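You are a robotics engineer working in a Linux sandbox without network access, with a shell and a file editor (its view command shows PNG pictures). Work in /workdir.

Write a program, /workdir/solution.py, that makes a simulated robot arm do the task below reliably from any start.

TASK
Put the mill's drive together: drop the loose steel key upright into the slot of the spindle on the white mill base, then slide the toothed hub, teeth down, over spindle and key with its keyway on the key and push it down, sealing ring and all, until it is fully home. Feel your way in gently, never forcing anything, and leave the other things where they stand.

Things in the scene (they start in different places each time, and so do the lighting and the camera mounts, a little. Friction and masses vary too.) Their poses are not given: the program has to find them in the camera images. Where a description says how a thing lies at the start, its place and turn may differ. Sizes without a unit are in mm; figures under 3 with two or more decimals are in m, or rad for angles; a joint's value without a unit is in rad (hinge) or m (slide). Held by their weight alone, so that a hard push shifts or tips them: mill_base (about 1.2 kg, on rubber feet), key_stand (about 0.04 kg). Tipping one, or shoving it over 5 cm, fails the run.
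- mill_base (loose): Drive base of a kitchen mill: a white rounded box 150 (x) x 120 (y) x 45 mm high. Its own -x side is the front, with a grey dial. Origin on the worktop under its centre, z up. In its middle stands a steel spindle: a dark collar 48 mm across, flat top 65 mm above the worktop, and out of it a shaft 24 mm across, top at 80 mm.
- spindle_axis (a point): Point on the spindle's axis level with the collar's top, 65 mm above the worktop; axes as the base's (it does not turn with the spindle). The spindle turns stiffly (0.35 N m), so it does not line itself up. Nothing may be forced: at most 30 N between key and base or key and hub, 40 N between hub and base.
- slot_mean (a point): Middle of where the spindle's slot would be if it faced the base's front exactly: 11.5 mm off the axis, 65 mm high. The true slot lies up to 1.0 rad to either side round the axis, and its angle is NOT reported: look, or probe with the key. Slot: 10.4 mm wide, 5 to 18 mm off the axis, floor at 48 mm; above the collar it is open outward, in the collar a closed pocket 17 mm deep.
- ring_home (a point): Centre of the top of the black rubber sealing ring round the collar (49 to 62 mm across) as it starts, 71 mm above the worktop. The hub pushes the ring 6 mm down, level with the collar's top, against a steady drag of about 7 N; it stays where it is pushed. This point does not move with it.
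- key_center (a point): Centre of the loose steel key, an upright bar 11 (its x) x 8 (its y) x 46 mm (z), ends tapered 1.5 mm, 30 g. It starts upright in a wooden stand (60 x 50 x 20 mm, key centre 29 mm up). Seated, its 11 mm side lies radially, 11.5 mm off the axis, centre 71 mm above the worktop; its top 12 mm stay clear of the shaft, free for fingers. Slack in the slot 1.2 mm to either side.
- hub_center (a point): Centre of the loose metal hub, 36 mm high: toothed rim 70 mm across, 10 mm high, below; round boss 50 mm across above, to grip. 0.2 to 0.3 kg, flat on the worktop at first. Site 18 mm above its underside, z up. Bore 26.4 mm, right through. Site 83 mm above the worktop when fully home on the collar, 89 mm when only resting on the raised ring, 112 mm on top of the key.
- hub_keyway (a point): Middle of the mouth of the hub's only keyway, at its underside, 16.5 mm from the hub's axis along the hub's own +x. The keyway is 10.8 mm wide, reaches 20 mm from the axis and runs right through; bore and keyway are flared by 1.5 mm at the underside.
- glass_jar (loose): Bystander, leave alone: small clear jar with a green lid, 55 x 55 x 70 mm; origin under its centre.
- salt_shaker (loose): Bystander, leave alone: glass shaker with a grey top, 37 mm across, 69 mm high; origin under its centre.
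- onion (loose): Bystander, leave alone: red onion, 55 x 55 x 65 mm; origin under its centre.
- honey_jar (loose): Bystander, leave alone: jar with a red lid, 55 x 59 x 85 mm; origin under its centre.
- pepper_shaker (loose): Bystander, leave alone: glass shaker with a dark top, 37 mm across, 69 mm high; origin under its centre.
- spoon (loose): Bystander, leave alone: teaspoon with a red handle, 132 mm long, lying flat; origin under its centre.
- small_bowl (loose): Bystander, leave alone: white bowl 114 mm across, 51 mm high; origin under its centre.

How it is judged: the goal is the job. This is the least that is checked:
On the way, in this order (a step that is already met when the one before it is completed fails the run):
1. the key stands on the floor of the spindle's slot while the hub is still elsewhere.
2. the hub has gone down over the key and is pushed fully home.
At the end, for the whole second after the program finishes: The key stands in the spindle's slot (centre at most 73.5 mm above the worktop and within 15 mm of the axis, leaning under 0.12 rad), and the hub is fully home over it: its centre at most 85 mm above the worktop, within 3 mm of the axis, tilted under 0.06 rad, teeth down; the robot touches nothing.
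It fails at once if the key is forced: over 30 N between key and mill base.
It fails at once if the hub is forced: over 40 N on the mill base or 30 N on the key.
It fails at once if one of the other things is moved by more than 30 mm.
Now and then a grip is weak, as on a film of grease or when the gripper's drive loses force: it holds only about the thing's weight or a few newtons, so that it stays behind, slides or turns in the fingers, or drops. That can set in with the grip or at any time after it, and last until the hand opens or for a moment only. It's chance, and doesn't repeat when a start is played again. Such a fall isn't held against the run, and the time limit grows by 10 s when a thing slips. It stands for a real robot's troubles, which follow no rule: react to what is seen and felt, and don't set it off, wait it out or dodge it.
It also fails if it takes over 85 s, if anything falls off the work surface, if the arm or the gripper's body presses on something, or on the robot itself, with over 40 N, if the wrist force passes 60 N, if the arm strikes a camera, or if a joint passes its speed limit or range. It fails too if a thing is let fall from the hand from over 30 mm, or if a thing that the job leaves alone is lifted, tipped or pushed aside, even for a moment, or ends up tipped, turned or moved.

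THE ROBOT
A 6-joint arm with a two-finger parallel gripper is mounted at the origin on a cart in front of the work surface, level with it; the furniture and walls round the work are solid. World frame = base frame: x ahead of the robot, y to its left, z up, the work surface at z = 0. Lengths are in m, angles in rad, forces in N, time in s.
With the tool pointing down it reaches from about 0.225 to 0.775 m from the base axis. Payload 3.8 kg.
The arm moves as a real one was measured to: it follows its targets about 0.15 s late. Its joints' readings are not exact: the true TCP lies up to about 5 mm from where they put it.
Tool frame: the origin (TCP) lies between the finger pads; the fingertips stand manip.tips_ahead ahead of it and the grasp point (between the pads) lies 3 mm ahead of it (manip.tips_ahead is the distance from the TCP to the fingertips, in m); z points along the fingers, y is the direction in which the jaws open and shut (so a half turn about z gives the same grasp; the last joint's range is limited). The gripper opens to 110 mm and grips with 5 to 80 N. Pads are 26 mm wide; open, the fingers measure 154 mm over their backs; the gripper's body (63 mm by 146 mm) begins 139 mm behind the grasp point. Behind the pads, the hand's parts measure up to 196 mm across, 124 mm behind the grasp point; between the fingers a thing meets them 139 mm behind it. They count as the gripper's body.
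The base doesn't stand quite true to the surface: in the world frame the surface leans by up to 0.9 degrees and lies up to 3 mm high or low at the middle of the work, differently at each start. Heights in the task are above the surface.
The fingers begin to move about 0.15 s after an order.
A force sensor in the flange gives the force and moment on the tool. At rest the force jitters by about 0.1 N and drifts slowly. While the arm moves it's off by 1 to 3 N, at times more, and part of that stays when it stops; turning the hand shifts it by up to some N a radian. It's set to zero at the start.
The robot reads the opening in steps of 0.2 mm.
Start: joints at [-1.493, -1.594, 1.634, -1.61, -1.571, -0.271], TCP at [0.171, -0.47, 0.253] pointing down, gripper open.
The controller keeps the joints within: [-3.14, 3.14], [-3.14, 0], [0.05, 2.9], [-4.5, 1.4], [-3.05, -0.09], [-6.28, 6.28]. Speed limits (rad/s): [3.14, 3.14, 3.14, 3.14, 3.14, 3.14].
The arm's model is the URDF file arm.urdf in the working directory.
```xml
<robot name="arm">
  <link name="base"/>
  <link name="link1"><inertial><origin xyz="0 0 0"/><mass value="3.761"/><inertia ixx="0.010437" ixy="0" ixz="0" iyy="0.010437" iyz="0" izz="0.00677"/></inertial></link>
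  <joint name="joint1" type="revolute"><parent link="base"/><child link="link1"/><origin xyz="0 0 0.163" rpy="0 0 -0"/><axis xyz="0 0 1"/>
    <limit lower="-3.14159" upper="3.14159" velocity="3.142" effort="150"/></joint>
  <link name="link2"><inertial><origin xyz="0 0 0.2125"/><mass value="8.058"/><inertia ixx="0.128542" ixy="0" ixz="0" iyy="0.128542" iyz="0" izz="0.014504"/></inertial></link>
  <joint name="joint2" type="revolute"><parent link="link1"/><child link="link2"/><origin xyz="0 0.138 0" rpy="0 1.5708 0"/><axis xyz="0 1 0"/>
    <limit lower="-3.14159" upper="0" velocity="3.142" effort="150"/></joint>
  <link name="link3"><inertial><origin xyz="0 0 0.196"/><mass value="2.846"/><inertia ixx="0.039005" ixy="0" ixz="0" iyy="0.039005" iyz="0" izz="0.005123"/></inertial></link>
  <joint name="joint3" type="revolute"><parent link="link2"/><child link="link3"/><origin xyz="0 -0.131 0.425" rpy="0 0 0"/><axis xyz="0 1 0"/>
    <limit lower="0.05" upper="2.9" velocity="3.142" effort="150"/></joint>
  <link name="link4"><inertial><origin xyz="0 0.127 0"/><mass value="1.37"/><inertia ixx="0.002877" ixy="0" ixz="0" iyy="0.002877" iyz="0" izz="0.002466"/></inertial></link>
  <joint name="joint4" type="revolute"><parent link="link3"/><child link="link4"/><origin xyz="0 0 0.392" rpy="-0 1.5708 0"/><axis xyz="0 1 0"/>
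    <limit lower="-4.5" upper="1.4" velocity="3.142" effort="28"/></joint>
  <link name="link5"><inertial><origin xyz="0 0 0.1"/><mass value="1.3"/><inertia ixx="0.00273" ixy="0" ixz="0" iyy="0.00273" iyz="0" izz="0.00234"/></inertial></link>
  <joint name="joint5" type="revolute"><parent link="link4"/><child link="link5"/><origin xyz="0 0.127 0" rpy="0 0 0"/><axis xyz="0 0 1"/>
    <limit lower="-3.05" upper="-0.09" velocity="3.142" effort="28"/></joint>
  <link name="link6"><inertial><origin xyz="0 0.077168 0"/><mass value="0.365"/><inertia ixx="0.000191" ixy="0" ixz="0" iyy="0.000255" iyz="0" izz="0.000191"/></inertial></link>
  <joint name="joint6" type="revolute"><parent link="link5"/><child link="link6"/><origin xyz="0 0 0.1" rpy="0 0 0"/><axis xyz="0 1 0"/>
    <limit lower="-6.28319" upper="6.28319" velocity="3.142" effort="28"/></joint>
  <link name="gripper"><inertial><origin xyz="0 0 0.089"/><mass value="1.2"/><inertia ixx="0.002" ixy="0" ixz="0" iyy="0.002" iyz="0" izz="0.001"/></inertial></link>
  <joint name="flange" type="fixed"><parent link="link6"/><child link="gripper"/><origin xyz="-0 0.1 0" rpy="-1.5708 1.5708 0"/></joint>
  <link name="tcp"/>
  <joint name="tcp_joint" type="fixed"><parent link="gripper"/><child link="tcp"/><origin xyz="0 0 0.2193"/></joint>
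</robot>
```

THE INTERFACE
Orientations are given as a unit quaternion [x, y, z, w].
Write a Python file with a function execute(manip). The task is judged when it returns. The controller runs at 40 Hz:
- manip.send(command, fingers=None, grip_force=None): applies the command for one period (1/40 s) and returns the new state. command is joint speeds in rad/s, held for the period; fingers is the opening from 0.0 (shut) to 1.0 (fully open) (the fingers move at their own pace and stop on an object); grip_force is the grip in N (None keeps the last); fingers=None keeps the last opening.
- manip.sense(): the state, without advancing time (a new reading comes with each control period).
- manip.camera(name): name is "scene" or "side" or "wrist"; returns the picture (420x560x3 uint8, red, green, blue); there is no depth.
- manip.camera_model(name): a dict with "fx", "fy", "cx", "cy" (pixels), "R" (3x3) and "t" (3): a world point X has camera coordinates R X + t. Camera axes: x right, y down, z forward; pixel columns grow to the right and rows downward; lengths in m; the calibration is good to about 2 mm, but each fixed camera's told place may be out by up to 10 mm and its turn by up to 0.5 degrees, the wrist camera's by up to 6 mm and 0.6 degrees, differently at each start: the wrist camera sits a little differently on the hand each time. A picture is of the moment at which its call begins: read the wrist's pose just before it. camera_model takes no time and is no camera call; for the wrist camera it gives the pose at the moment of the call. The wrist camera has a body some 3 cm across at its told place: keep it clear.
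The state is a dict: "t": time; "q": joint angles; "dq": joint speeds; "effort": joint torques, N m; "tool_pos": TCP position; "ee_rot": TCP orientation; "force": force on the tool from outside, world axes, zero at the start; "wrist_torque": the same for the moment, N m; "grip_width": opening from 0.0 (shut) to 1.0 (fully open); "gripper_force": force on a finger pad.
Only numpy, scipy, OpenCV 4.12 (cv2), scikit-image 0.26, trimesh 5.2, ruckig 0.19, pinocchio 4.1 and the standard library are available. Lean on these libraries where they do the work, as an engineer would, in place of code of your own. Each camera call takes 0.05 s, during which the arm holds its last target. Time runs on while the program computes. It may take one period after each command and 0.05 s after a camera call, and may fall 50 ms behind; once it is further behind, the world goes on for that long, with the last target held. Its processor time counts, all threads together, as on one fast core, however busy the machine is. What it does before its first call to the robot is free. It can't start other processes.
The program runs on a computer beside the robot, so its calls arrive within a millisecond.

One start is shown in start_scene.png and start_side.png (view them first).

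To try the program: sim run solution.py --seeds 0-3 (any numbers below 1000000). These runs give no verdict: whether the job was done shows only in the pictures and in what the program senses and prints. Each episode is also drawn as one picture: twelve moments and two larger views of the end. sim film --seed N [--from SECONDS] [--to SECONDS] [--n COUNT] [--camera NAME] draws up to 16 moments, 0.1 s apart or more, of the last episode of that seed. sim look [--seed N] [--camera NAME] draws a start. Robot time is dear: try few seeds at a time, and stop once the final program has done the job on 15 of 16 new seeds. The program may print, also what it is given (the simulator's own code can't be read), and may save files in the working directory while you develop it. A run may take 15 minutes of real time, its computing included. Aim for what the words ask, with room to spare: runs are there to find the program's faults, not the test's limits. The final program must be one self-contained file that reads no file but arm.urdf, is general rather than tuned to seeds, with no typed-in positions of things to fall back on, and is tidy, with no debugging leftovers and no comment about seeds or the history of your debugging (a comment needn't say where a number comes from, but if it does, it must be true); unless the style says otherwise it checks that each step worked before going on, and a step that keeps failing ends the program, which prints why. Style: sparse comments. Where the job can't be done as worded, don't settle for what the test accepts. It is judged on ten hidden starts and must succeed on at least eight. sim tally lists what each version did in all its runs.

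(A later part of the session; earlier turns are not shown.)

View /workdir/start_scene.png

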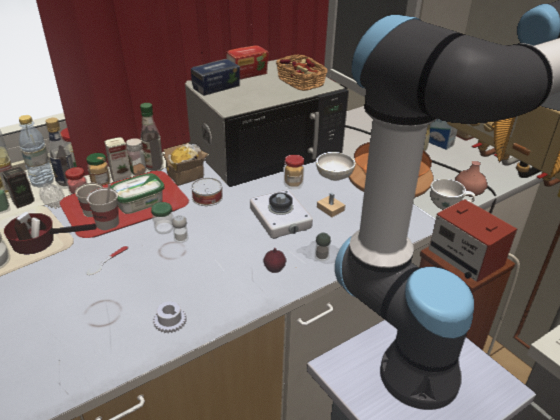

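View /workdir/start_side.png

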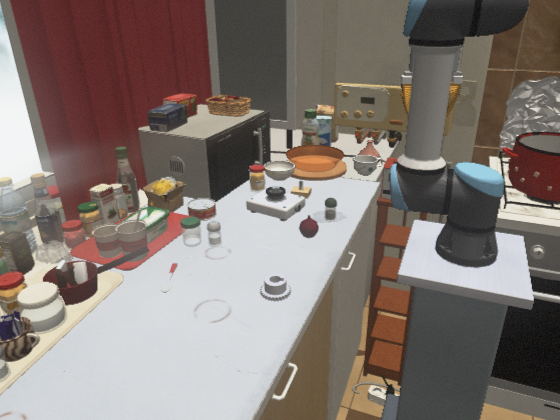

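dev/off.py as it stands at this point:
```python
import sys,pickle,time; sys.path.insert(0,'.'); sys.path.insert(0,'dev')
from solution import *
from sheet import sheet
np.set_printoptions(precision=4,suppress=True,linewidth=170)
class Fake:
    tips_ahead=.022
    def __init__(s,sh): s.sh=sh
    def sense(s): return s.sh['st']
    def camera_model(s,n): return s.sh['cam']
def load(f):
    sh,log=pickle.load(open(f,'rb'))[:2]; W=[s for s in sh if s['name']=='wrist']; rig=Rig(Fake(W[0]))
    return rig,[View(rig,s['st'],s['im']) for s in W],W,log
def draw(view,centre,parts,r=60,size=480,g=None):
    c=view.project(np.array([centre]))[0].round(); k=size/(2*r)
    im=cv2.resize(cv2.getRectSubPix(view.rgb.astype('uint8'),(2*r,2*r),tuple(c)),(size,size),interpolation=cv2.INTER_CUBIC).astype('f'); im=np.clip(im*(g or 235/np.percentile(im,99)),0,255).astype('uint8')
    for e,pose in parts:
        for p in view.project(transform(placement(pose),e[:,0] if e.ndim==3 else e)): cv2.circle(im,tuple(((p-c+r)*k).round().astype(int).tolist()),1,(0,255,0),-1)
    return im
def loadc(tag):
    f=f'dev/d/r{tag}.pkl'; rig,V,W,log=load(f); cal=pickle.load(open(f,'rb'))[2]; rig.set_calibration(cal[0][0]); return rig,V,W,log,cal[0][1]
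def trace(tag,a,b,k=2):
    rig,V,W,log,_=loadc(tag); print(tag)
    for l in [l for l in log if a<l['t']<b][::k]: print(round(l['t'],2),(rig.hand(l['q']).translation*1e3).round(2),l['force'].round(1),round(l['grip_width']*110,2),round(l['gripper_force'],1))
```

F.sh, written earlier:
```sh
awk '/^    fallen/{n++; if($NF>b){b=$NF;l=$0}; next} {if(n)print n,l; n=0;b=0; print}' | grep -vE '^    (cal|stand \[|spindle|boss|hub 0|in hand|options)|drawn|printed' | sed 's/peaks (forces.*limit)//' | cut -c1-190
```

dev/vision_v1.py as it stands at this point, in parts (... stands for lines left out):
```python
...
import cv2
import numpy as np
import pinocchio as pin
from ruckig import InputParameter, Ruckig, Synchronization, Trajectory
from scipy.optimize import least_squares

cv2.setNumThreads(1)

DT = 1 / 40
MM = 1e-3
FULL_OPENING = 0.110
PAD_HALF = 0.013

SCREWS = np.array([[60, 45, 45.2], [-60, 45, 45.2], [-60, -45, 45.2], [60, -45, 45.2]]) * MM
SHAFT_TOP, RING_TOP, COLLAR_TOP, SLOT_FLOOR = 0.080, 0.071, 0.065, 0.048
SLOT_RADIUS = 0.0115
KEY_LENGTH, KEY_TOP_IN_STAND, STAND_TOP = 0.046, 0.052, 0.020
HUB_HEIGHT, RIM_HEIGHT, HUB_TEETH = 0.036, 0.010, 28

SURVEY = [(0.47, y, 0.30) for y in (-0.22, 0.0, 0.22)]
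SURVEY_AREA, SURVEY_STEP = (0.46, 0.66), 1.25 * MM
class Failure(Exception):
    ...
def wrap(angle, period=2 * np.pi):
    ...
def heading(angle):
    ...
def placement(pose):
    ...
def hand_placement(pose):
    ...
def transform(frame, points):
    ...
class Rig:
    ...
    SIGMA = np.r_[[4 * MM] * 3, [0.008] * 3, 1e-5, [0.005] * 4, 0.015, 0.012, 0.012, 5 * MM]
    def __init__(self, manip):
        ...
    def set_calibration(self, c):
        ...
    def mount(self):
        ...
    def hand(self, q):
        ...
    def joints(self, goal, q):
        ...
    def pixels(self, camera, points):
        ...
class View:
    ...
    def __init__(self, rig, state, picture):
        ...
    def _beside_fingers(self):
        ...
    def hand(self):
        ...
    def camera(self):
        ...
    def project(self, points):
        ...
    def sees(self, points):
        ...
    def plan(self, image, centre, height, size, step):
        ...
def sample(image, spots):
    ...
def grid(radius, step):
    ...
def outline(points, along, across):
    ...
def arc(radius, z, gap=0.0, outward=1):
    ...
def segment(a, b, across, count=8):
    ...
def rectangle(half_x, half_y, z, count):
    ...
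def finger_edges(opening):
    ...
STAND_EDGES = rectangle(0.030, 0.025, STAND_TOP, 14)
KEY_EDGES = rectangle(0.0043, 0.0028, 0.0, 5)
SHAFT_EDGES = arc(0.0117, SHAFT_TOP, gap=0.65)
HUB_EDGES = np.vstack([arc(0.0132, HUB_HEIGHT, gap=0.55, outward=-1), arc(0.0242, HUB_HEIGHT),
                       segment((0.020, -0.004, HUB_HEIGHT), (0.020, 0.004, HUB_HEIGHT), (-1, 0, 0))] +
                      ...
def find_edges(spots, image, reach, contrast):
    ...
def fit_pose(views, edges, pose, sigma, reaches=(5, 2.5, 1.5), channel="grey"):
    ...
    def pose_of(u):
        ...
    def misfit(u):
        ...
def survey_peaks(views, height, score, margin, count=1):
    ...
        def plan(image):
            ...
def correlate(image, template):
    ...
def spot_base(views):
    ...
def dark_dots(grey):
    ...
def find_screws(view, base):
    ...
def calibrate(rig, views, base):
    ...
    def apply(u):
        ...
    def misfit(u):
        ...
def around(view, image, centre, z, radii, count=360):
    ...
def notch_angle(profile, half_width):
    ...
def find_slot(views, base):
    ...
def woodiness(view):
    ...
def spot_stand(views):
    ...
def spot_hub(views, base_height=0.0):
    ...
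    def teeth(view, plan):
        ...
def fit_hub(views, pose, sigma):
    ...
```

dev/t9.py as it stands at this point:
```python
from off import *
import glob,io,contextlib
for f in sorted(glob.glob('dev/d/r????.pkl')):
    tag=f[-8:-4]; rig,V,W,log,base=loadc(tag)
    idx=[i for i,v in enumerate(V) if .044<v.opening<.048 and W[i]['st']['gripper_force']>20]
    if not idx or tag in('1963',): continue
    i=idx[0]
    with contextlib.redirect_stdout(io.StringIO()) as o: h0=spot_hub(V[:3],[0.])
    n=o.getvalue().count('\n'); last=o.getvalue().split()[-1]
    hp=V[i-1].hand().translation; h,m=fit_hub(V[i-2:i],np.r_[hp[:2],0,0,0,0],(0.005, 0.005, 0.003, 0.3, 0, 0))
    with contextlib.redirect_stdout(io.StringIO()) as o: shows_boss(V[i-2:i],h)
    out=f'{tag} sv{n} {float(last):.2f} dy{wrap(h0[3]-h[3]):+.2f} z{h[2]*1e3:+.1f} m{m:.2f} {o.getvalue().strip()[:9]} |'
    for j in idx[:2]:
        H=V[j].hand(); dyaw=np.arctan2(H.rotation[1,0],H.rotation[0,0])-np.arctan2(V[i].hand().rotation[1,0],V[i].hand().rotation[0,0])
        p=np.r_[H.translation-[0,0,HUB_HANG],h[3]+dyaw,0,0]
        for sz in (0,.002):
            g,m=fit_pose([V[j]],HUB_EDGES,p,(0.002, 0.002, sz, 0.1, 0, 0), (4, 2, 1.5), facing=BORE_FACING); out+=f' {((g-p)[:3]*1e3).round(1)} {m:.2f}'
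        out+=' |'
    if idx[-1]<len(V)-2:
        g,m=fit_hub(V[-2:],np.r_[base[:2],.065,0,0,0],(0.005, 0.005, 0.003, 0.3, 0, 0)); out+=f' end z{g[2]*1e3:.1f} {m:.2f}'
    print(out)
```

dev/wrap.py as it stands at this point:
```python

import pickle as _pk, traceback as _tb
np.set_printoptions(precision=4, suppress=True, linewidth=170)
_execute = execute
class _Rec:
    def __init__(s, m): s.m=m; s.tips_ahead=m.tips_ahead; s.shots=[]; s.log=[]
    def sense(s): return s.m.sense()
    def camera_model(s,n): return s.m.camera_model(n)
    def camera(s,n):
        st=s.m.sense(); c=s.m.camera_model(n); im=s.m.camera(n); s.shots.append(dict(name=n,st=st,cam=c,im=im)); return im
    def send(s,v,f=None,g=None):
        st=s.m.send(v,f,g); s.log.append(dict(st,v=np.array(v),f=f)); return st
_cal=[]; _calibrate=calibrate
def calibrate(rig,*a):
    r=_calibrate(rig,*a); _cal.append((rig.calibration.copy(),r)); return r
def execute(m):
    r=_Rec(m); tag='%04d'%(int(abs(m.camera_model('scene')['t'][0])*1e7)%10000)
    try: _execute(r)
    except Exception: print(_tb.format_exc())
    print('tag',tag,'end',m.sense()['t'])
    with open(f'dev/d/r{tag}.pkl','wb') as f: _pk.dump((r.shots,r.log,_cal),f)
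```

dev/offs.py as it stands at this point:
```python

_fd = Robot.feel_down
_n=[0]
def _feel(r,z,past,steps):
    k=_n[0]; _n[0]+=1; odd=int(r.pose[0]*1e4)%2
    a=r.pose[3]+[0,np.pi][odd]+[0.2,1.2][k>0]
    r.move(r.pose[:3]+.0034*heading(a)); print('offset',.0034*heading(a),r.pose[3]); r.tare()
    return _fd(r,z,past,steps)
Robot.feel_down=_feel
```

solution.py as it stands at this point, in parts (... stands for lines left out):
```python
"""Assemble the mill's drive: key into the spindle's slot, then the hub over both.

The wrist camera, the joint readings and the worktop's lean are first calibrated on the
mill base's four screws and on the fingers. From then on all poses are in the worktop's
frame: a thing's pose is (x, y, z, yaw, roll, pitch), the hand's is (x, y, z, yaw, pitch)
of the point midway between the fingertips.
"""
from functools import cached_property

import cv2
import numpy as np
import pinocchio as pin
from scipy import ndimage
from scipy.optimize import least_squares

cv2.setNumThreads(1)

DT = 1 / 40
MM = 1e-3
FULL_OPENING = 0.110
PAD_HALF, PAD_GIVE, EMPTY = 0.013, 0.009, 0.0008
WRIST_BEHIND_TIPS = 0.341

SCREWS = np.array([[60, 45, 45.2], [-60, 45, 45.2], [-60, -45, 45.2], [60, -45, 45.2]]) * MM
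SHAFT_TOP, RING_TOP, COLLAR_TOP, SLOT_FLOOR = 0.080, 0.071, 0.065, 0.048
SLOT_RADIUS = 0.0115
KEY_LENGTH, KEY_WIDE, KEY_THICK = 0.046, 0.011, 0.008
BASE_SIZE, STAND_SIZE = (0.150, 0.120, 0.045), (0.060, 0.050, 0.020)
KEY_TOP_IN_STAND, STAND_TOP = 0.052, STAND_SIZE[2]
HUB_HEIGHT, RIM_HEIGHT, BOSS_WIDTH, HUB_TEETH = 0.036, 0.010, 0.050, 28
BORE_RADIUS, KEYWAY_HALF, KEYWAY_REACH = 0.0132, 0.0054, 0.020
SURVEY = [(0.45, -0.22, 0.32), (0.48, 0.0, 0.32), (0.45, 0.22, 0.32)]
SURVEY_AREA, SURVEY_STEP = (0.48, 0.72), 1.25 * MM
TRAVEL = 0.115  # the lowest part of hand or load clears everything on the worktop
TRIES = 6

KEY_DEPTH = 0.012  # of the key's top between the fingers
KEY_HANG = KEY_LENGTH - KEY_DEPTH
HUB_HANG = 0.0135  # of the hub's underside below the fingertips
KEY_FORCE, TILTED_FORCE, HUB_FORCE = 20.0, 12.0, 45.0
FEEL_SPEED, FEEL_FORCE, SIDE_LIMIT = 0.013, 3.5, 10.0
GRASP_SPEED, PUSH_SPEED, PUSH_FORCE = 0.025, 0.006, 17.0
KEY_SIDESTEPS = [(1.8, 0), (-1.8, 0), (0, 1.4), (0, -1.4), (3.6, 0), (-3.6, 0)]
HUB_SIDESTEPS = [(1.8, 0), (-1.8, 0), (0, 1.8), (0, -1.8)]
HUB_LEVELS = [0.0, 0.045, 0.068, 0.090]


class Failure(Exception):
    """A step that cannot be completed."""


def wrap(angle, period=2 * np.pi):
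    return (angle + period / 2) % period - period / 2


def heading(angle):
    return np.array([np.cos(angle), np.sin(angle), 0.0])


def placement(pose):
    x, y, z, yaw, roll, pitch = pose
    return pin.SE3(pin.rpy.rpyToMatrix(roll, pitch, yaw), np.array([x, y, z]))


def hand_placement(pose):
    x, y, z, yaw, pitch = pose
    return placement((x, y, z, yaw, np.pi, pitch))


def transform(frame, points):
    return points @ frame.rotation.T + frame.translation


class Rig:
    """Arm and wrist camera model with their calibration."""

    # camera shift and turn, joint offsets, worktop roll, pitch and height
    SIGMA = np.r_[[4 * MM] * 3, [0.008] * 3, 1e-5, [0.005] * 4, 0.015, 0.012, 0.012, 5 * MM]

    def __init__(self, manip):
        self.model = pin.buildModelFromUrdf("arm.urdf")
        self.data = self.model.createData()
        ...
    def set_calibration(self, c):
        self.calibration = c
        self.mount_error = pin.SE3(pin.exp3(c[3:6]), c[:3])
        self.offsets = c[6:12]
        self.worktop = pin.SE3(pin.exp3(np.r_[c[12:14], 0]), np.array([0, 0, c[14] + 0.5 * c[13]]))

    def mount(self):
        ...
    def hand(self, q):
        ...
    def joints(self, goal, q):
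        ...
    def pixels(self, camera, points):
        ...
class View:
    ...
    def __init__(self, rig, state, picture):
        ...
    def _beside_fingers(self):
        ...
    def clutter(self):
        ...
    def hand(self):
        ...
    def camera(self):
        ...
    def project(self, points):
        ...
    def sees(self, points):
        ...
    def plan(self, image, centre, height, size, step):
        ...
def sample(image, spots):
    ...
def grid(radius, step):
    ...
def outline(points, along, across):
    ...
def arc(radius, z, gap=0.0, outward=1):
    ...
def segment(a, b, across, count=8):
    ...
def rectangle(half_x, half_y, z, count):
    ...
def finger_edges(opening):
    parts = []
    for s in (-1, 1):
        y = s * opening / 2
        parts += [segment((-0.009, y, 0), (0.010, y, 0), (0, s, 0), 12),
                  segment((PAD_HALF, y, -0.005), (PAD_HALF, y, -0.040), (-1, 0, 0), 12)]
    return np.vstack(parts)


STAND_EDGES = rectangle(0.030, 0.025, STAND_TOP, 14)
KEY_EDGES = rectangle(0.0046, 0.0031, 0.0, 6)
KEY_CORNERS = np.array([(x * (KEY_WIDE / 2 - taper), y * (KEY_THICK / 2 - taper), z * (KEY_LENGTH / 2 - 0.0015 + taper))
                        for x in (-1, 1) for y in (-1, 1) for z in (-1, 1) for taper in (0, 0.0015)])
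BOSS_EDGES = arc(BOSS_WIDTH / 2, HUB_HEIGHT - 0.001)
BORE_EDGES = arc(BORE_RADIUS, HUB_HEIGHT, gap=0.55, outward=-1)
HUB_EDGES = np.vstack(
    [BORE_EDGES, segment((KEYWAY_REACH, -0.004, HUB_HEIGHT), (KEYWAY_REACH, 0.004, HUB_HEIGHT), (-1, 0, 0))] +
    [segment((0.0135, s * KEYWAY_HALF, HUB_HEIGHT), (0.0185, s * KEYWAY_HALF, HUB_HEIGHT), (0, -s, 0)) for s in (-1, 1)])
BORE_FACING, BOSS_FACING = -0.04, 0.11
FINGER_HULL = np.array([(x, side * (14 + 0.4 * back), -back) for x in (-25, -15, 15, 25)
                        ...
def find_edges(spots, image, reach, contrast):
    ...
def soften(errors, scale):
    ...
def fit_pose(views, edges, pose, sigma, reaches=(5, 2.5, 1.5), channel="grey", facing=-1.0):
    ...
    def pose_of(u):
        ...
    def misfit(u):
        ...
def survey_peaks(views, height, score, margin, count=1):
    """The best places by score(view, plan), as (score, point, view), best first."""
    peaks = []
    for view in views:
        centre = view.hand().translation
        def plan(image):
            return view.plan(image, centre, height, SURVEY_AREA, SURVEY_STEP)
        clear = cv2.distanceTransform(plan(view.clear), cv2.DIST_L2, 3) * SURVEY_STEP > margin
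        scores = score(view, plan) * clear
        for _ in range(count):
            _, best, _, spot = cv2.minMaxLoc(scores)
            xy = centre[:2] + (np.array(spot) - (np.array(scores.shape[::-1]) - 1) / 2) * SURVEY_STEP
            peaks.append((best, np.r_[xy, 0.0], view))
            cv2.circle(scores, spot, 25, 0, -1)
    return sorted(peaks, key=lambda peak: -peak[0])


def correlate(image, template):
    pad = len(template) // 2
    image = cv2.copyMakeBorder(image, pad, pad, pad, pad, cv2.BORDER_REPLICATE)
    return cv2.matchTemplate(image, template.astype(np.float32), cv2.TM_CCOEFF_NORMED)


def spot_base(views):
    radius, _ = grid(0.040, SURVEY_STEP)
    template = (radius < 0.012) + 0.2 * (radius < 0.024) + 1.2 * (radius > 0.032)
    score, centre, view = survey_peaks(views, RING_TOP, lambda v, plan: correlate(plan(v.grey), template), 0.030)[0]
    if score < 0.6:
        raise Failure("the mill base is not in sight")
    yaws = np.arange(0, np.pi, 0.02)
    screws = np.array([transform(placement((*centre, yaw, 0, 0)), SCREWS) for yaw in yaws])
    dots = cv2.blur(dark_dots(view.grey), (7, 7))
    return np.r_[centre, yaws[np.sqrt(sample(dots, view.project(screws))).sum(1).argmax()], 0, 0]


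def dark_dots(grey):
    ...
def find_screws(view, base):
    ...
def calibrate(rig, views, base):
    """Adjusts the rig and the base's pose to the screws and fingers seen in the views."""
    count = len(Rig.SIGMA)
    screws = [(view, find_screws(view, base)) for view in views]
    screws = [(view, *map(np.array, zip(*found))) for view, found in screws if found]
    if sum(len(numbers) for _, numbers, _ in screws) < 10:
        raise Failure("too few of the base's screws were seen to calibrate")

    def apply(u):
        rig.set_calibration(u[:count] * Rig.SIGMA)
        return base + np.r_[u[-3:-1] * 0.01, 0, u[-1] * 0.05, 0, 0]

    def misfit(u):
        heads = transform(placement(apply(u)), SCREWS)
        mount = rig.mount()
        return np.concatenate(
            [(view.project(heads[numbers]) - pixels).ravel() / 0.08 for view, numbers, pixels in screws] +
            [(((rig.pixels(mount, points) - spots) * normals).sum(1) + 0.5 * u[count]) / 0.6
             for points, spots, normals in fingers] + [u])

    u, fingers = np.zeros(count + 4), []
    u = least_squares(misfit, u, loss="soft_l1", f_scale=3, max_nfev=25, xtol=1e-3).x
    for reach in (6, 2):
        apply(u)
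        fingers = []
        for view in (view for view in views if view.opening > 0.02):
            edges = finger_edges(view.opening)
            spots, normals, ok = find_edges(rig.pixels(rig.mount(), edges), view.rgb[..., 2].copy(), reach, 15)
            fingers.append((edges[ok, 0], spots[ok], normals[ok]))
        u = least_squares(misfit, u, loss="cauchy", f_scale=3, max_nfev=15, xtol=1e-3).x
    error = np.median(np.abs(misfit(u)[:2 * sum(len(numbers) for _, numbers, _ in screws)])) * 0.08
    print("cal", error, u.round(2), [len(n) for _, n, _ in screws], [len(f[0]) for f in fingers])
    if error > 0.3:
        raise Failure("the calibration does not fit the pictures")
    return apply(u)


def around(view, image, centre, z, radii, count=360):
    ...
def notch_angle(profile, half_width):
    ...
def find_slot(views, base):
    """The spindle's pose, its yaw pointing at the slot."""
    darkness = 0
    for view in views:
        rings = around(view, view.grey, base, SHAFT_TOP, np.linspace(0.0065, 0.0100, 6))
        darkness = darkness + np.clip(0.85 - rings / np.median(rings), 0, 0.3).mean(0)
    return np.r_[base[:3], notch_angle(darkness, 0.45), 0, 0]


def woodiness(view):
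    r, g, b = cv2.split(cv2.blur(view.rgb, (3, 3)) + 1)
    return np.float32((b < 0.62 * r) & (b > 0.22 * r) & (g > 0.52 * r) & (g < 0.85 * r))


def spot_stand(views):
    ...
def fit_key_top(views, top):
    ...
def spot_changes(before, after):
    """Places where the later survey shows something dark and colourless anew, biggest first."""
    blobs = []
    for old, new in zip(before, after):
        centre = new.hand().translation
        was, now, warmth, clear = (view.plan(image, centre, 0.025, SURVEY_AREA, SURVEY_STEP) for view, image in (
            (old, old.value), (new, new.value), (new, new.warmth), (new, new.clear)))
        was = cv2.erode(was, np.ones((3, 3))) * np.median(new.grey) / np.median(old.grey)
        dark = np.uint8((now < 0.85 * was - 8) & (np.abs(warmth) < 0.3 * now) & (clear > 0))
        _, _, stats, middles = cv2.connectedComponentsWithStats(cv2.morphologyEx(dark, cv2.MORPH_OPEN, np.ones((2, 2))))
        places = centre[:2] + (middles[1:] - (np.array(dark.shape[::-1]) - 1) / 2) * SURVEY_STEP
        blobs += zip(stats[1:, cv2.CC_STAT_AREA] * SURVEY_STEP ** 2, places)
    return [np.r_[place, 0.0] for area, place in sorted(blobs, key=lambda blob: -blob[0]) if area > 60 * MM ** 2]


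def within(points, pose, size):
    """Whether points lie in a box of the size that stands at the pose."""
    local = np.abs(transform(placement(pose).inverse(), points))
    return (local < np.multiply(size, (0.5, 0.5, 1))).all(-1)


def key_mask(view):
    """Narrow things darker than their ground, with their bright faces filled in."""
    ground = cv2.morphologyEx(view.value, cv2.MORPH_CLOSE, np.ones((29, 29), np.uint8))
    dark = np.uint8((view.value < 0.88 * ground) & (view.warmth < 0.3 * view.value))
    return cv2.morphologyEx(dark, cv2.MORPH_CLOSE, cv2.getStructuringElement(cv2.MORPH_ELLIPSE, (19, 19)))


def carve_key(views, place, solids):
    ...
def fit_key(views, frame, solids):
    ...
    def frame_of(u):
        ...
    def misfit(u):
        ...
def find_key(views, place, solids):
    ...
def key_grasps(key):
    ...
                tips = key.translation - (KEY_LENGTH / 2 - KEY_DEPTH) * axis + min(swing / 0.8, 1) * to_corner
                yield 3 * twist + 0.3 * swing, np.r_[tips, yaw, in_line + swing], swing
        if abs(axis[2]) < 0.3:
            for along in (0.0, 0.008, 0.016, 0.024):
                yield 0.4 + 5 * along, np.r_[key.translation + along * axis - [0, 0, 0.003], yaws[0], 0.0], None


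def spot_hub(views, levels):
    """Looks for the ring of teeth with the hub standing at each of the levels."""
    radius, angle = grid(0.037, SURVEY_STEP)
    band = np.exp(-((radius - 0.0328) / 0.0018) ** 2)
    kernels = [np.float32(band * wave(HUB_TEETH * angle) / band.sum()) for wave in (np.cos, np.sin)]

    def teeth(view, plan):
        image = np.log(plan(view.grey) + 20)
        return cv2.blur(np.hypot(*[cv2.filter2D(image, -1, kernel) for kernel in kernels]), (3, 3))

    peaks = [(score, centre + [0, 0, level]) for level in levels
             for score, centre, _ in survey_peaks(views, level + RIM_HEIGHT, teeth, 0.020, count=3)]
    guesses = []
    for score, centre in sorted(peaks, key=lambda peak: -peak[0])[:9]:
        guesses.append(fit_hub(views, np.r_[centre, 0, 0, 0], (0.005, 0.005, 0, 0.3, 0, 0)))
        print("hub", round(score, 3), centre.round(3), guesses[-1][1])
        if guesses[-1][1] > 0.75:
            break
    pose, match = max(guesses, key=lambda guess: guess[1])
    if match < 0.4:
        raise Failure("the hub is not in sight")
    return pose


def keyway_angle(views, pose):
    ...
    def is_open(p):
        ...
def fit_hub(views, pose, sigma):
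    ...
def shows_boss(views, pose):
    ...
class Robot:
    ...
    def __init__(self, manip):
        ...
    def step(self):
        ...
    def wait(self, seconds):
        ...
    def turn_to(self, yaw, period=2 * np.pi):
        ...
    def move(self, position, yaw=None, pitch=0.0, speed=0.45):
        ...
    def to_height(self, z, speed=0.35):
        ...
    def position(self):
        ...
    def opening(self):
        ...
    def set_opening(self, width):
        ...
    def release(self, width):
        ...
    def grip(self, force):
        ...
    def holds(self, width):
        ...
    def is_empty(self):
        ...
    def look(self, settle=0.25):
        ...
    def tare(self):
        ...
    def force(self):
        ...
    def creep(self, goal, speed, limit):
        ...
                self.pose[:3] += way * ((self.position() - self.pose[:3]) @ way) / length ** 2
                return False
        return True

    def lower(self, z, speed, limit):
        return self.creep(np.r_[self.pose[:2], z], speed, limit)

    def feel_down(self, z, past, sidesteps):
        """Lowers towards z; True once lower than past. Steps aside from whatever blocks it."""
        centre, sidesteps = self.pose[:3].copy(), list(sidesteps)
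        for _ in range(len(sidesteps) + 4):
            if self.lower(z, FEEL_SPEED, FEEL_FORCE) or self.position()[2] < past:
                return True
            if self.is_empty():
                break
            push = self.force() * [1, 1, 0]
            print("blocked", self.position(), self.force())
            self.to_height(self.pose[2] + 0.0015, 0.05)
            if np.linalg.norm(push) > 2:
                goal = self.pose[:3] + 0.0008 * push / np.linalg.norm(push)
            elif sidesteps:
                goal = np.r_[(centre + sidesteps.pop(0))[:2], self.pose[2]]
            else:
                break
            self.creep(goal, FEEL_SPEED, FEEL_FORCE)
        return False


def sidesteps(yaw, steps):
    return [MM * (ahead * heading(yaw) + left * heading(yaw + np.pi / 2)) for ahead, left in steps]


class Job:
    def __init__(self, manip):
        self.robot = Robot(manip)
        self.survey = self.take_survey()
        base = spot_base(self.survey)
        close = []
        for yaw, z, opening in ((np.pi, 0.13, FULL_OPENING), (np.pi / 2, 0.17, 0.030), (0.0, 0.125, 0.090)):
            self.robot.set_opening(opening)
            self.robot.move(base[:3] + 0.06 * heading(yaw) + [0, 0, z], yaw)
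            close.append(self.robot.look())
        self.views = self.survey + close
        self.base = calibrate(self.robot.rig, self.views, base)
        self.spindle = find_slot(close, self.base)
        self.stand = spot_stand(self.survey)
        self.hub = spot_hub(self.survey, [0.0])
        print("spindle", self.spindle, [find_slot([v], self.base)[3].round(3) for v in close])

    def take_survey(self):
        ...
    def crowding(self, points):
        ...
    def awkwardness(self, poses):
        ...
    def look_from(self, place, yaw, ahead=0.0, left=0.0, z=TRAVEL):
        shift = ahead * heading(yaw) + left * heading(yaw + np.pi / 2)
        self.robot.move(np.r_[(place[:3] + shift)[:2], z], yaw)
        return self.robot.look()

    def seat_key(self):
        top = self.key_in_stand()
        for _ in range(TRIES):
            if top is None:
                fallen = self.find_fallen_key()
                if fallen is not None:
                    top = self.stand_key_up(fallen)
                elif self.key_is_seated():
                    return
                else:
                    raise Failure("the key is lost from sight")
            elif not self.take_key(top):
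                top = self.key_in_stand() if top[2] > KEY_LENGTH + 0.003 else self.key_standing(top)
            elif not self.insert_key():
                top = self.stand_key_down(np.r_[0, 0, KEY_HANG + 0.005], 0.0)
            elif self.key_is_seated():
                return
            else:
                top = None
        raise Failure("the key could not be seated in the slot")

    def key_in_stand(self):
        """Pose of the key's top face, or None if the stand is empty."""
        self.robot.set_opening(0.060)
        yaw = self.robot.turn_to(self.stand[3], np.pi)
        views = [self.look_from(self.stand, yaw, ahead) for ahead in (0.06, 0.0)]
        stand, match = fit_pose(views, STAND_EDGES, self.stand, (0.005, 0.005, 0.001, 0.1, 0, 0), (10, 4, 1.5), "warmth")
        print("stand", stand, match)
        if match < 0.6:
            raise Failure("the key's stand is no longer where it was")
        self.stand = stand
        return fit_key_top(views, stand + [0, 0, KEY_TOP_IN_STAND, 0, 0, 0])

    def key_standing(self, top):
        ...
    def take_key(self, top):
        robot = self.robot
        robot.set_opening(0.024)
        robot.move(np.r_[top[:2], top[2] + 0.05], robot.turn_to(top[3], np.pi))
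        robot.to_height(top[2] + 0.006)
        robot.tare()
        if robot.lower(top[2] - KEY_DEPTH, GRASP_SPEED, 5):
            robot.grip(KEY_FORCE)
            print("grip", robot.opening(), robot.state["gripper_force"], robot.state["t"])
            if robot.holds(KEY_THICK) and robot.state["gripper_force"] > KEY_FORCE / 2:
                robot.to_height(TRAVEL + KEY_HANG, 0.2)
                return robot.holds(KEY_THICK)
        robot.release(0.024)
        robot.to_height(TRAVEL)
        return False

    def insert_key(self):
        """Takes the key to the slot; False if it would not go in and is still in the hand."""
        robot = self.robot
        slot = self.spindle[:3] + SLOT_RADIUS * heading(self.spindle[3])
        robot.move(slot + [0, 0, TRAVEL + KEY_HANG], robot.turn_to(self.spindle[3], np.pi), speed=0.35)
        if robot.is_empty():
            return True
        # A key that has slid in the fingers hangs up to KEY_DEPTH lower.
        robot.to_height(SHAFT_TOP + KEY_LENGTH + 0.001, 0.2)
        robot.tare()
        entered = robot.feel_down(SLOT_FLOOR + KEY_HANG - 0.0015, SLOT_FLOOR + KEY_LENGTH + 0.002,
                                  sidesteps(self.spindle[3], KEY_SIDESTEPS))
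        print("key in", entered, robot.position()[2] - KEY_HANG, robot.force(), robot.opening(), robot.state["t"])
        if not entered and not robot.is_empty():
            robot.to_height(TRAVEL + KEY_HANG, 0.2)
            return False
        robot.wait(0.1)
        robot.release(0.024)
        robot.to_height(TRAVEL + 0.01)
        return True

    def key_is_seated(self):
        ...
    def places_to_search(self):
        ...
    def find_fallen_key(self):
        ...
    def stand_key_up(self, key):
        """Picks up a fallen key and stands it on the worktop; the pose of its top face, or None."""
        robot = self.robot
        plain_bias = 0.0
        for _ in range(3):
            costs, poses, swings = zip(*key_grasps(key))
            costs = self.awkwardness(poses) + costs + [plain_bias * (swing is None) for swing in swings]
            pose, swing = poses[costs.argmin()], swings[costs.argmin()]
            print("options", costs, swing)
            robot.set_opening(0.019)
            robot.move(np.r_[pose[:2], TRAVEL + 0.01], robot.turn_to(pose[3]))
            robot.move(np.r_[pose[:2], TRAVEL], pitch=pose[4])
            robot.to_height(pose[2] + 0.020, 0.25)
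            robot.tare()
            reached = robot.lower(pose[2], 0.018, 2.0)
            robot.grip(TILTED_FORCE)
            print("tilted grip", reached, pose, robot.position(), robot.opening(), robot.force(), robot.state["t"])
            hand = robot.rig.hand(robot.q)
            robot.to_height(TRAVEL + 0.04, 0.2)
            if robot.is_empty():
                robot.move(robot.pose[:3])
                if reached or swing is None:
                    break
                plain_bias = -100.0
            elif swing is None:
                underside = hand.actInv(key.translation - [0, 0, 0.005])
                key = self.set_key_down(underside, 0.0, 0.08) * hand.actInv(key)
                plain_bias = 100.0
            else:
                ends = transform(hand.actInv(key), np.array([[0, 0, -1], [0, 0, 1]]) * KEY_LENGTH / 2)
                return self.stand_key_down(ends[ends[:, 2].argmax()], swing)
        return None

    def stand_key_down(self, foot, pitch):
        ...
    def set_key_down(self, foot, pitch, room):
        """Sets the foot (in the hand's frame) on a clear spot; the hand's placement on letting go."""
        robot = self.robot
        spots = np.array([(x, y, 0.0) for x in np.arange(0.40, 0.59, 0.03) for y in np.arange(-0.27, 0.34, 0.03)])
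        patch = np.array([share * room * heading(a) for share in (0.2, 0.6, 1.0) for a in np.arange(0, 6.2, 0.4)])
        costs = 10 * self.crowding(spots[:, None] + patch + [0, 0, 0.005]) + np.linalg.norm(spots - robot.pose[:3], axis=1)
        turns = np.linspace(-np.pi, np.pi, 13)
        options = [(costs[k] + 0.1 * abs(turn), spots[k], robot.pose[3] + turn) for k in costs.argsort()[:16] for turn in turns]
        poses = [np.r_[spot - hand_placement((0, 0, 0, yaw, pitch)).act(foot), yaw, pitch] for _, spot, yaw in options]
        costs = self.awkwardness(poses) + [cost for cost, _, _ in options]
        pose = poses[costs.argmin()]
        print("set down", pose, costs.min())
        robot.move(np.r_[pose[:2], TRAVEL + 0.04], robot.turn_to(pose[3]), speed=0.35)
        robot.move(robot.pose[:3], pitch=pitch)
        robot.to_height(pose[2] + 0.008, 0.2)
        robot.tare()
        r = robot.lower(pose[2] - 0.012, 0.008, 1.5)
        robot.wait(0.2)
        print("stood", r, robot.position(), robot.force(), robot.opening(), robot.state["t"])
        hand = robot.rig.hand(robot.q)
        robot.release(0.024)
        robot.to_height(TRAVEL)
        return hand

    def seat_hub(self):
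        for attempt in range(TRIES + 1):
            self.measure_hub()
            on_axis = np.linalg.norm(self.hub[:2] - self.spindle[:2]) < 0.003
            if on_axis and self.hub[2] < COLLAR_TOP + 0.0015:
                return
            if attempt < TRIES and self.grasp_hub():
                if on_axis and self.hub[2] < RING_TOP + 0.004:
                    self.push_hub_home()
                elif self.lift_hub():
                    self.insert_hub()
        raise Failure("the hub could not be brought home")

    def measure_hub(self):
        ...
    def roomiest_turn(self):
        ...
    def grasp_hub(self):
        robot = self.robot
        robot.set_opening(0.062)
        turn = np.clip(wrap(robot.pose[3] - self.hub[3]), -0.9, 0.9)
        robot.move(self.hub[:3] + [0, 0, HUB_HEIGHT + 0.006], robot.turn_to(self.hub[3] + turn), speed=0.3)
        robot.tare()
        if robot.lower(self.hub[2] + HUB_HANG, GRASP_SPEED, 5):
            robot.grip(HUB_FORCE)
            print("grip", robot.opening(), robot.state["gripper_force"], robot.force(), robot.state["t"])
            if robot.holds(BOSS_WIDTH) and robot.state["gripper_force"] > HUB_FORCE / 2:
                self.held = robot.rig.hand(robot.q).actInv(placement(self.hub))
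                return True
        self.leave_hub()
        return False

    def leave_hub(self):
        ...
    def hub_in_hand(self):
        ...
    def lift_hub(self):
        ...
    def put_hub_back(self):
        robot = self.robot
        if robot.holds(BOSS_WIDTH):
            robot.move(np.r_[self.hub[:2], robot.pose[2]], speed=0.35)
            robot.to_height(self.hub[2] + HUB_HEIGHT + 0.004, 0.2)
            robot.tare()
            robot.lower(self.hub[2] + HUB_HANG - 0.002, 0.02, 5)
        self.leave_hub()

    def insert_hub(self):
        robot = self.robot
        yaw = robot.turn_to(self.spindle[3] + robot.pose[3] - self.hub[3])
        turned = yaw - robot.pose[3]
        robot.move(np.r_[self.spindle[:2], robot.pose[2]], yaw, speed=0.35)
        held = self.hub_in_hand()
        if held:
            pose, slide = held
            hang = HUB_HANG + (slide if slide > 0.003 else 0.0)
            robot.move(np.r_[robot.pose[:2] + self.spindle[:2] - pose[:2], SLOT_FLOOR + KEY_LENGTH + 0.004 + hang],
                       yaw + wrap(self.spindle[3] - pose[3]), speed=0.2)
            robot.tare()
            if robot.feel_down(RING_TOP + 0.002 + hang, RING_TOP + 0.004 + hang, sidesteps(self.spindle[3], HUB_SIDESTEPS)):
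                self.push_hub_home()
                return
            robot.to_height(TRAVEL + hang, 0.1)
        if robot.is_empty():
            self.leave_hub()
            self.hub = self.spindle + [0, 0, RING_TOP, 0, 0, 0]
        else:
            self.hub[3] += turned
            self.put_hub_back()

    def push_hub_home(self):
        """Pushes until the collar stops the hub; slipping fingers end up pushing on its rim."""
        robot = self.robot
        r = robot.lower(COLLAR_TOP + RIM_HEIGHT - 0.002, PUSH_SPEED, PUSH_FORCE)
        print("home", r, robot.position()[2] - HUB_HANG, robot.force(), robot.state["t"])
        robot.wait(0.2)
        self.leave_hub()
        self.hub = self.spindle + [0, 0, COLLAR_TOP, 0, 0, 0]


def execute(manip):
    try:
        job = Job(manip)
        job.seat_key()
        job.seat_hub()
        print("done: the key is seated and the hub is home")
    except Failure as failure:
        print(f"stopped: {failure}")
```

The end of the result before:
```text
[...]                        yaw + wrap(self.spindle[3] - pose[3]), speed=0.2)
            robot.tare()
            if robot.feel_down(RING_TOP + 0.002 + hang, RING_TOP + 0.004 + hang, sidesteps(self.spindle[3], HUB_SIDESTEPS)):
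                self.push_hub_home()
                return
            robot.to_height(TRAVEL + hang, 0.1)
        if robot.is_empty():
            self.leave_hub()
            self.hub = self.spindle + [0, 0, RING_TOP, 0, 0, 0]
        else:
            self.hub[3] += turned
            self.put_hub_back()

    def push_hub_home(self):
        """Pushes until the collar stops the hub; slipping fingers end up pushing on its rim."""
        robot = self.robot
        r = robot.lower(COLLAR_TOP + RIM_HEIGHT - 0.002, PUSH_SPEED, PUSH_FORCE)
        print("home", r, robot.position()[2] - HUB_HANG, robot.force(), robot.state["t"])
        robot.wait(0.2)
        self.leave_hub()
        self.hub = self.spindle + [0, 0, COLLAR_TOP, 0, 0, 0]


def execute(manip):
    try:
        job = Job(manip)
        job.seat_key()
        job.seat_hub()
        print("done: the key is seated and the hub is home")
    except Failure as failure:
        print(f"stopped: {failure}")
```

```bash
cd /workdir; python3 - <<'E'
import re
s=open('solution.py').read()
def rep(a,b):
    global s
    assert s.count(a)==1,(s.count(a),a)
    s=s.replace(a,b)
s=re.sub(r'^ *print\("(cal|stand|key top|fallen|hub|boss|blocked|spindle|grip|key in|search|options|tilted grip|set down|stood|in hand|home)",.*\n','',s,flags=re.M)
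s=s.replace("        r = robot.lower(","        robot.lower(")
rep("PAD_HALF, PAD_GIVE, EMPTY = 0.013, 0.009, 0.0008\n","PAD_HALF = 0.013\nPAD_GIVE = 0.009  # the soft pads close at most this far past a thing's width\nEMPTY_OPENING = 0.0008\n")
s=re.sub(r'\bEMPTY\b','EMPTY_OPENING',s)
rep("KEY_SIDESTEPS = [(1.8, 0), (-1.8, 0), (0, 1.4), (0, -1.4), (3.6, 0), (-3.6, 0)]","KEY_SIDESTEPS = [(1.8, 0), (-1.8, 0), (0, 1.4), (0, -1.4), (3.6, 0), (-3.6, 0)]  # mm, radial and tangential")
rep("HUB_LEVELS = [0.0, 0.045, 0.068, 0.090]","HUB_LEVELS = [0.0, 0.045, 0.068, 0.090]  # where a dropped hub may rest")
rep("    # camera shift and turn, joint offsets, worktop roll, pitch and height","    # Spread of: camera shift and turn, joint offsets, worktop roll, pitch and height at x = 0.5.")
rep("        self.calibration = c\n","")
rep('''        centre = view.hand().translation
        def plan(image):
            return view.plan(image, centre, height, SURVEY_AREA, SURVEY_STEP)
''','''        centre = view.hand().translation
        plan = partial(view.plan, centre=centre, height=height, size=SURVEY_AREA, step=SURVEY_STEP)
''')
rep("import cached_property","import cached_property, partial")
rep('''    u, fingers = np.zeros(count + 4), []''','''    # Unknowns: the rig's, the bias of the fingers' edges, and the base's x, y and yaw.
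    u, fingers = np.zeros(count + 4), []''')
rep('''    return np.r_[base[:3], notch_angle''','''    if darkness.max() < 0.08 * len(views):
        raise Failure("the spindle's slot cannot be made out")
    return np.r_[base[:3], notch_angle''')
rep("for score, centre in sorted(peaks","for _, centre in sorted(peaks")
rep('''KEY_CORNERS = np.array([(x * (KEY_WIDE / 2 - taper), y * (KEY_THICK / 2 - taper), z * (KEY_LENGTH / 2 - 0.0015 + taper))
                        for x in (-1, 1) for y in (-1, 1) for z in (-1, 1) for taper in (0, 0.0015)])''',
'''KEY_CORNERS = np.array([(x * (KEY_WIDE / 2 - cut), y * (KEY_THICK / 2 - cut), z * (KEY_LENGTH / 2 - 0.0015 + cut))
                        for x in (-1, 1) for y in (-1, 1) for z in (-1, 1) for cut in (0, 0.0015)])''')
rep('''    [segment((0.0135, s * KEYWAY_HALF, HUB_HEIGHT), (0.0185, s * KEYWAY_HALF, HUB_HEIGHT), (0, -s, 0)) for s in (-1, 1)])''',
'''    [segment((0.0135, s * KEYWAY_HALF, HUB_HEIGHT), (0.0185, s * KEYWAY_HALF, HUB_HEIGHT), (0, -s, 0))
     for s in (-1, 1)])''')
rep('''        _, _, stats, middles = cv2.connectedComponentsWithStats(cv2.morphologyEx(dark, cv2.MORPH_OPEN, np.ones((2, 2))))''',
'''        dark = cv2.morphologyEx(dark, cv2.MORPH_OPEN, np.ones((2, 2)))
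        _, _, stats, middles = cv2.connectedComponentsWithStats(dark)''')
rep('''def sidesteps(yaw, steps):
    return [MM * (ahead * heading(yaw) + left * heading(yaw + np.pi / 2)) for ahead, left in steps]


''','')
rep('''    def feel_down(self, z, past, sidesteps):''','''    def feel_down(self, z, past, yaw, sidesteps):''')
rep("        centre, sidesteps = self.pose[:3].copy(), list(sidesteps)\n        for _ in range(len(sidesteps) + 4):","        spots = [self.pose[:3] + MM * beside(yaw, ahead, left) for ahead, left in sidesteps]\n        for _ in range(len(spots) + 4):")
rep("            elif sidesteps:\n                goal = np.r_[(centre + sidesteps.pop(0))[:2], self.pose[2]]","            elif spots:\n                goal = np.r_[spots.pop(0)[:2], self.pose[2]]")
rep('''def placement(pose):
    x, y, z, yaw, roll''','''def beside(yaw, ahead, left):
    return ahead * heading(yaw) + left * heading(yaw + np.pi / 2)


def placement(pose):
    x, y, z, yaw, roll''')
rep('''        shift = ahead * heading(yaw) + left * heading(yaw + np.pi / 2)
        self.robot.move(np.r_[(place[:3] + shift)[:2], z], yaw)''','''        self.robot.move(np.r_[place[:2] + beside(yaw, ahead, left)[:2], z], yaw)''')
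rep("sidesteps(self.spindle[3], KEY_SIDESTEPS))","self.spindle[3], KEY_SIDESTEPS)")
rep("sidesteps(self.spindle[3], HUB_SIDESTEPS))","self.spindle[3], HUB_SIDESTEPS)")
rep('''class Job:
    def __init__(self, manip):
        self.robot = Robot(manip)
        self.survey''','''class Job:
    """The steps of the assembly and what is known of the scene."""

    def __init__(self, manip):
        self.robot = Robot(manip)
        self.survey, self.views = [], []
        self.base = self.spindle = self.stand = self.hub = None
        self.held, self.grasp_yaw = None, None

    def find_things(self):
        self.survey''')
rep("        job.seat_key()\n","        job.find_things()\n        job.seat_key()\n")
rep('''        print("done: the key is seated and the hub is home")''','''        print(f"done: the key is seated and the hub is home, {job.hub[2] / MM:.1f} mm above the worktop")''')
rep('''                fallen = self.find_fallen_key()
''','''                print("the key is not where it should be: searching")
                fallen = self.find_fallen_key()
''')
rep('''            elif not self.take_key(top):
''','''            elif not self.take_key(top):
                print("the key did not stay in the fingers")
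''')
rep('''            elif not self.insert_key():
''','''            elif not self.insert_key():
                print("the key would not enter the slot: setting it down for a new grip")
''')
rep('''        stand, match = fit_pose(views, STAND_EDGES, self.stand, (0.005, 0.005, 0.001, 0.1, 0, 0), (10, 4, 1.5), "warmth")''',
'''        stand, match = fit_pose(views, STAND_EDGES, self.stand, (0.005, 0.005, 0.001, 0.1, 0, 0), (10, 4, 1.5),
                                channel="warmth")''')
rep('''"""Pose of the key's top face, or None if the stand is empty."""''','''"""Pose of the key's top face, or None if it does not stand in the stand."""''')
rep("                return robot.holds(KEY_THICK)\n","                return not robot.is_empty()\n")
rep('''        costs = 10 * self.crowding(spots[:, None] + patch + [0, 0, 0.005]) + np.linalg.norm(spots - robot.pose[:3], axis=1)
        turns = np.linspace(-np.pi, np.pi, 13)
        options = [(costs[k] + 0.1 * abs(turn), spots[k], robot.pose[3] + turn) for k in costs.argsort()[:16] for turn in turns]
''','''        costs = 10 * self.crowding(spots[:, None] + patch + [0, 0, 0.005])
        costs += np.linalg.norm(spots - robot.pose[:3], axis=1)
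        options = [(costs[k] + 0.1 * abs(turn), spots[k], robot.pose[3] + turn)
                   for k in costs.argsort()[:16] for turn in np.linspace(-np.pi, np.pi, 13)]
''')
rep('''                return
            if attempt < TRIES and self.grasp_hub():''','''                return
            if 0 < attempt < TRIES:
                print("the hub is not home yet: taking it again")
            if attempt < TRIES and self.grasp_hub():''')
rep('''                self.held = robot.rig.hand(robot.q).actInv(placement(self.hub))
''','''                self.held, self.grasp_yaw = robot.rig.hand(robot.q).actInv(placement(self.hub)), robot.pose[3]
''')
rep('''        if robot.holds(BOSS_WIDTH):
            robot.move(np.r_[self.hub[:2], robot.pose[2]], speed=0.35)''','''        if not robot.is_empty():
            robot.move(np.r_[self.hub[:2], robot.pose[2]], self.grasp_yaw, speed=0.35)''')
rep("        turned = yaw - robot.pose[3]\n","")
rep("            self.hub[3] += turned\n","")
rep("robot.to_height(TRAVEL + hang, 0.1)","robot.to_height(TRAVEL + HUB_HEIGHT, 0.1)")
# group the sections
def cut(a,b):
    global s
    i,j=s.index(a),s.index(b); t=s[i:j]; s=s[:i]+s[j:]; return t
t=cut("def within(","def key_mask"); s=s.replace("class Rig:",t+"class Rig:")
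rep("def spot_base(views):","# The mill base, and the calibration on it\n\ndef spot_base(views):")
rep("def woodiness(view):","# The key and its stand\n\ndef woodiness(view):")
rep("def spot_hub(views","# The hub\n\ndef spot_hub(views")
open('solution.py','w').write(s)
E
awk 'length>120{print FILENAME": "FNR}' solution.py; grep -n "print(" solution.py; python3 -m pyflakes solution.py 2>/dev/null
sed -i 's/rig.calibration.copy()/np.r_[rig.mount_error.translation,pin.log3(rig.mount_error.rotation),rig.offsets,pin.log3(rig.worktop.rotation)[:2],rig.worktop.translation[2]-0.5*pin.log3(rig.worktop.rotation)[1]]/' dev/wrap.py
python3 - <<'E'
import sys,glob; sys.path.insert(0,'dev')
from off import *
o=[]
for f in sorted(glob.glob('dev/d/r????.pkl')):
    rig,V,W,log,base=loadc(f[-8:-4]); d=0
    for view in V[3:6]:
        rings = around(view, view.grey, base, SHAFT_TOP, np.linspace(0.0065, 0.0100, 6)); d = d + np.clip(0.85 - rings / np.median(rings), 0, 0.3).mean(0)
    radius,_=grid(0.040, SURVEY_STEP); T=(radius < 0.012) + 0.2 * (radius < 0.024) + 1.2 * (radius > 0.032)
    o.append((d.max()/3,survey_peaks(V[:3], RING_TOP, lambda v, plan: correlate(plan(v.grey), T), 0.030)[0][0],np.median(V[1].grey[:240])))
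o=np.array(o); print(len(o),'slot contrast, base score, brightness: min',o.min(0),'max',o.max(0))
E
cat > dev/plain.py <<'E'

_kg = key_grasps; _c=[0]
def key_grasps(key):
    _c[0]+=1
    g=list(_kg(key)); p=[x for x in g if x[2] is None]
    print('grasps',_c[0],len(g),len(p)); return p if _c[0]==1 and p else g
E
cat solution.py dev/dropkey.py dev/plain.py dev/wrap.py > dev/run.py; sim run dev/run.py --seeds 30 | bash dev/F.sh; cat solution.py dev/offs.py dev/wrap.py | sed 's/_feel(r,z,past,steps)/_feel(r,z,past,*steps)/; s/_fd(r,z,past,steps)/_fd(r,z,past,*steps)/' > dev/run.py; sim run dev/run.py --seeds 23 | bash dev/F.sh
```

```text
830:                print("the key is not where it should be: searching")
839:                print("the key did not stay in the fingers")
842:                print("the key would not enter the slot: setting it down for a new grip")
991:                print("the hub is not home yet: taking it again")
1112:        print(f"done: the key is seated and the hub is home, {job.hub[2] / MM:.1f} mm above the worktop")
1114:        print(f"stopped: {failure}")
31 slot contrast, base score, brightness: min [  0.3      0.8757 106.587 ] max [  0.3      0.9352 148.772 ]
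seed 30: ran (73.03 s, 0.73 s of it while the program computed)
  : {'wrist_N': 19.88, 'joint_speed': 0.82}
    drop at distance 0.12
    the key is not where it should be: searching
    grasps 1 14 8
    grasps 2 14 8
    done: the key is seated and the hub is home, 65.2 mm above the worktop
    tag 3260 end 71.6667
1 run
seed 23: ran (40.03 s, 0.21 s of it while the program computed)
  : {'wrist_N': 18.57, 'joint_speed': 0.7}
    offset [0.0031 0.0013 0.    ] 0.1951667844552718
    offset [-0.003  -0.0016  0.    ] 2.439821667415881
    done: the key is seated and the hub is home, 65.7 mm above the worktop
    tag 5865 end 38.7333
1 run
```

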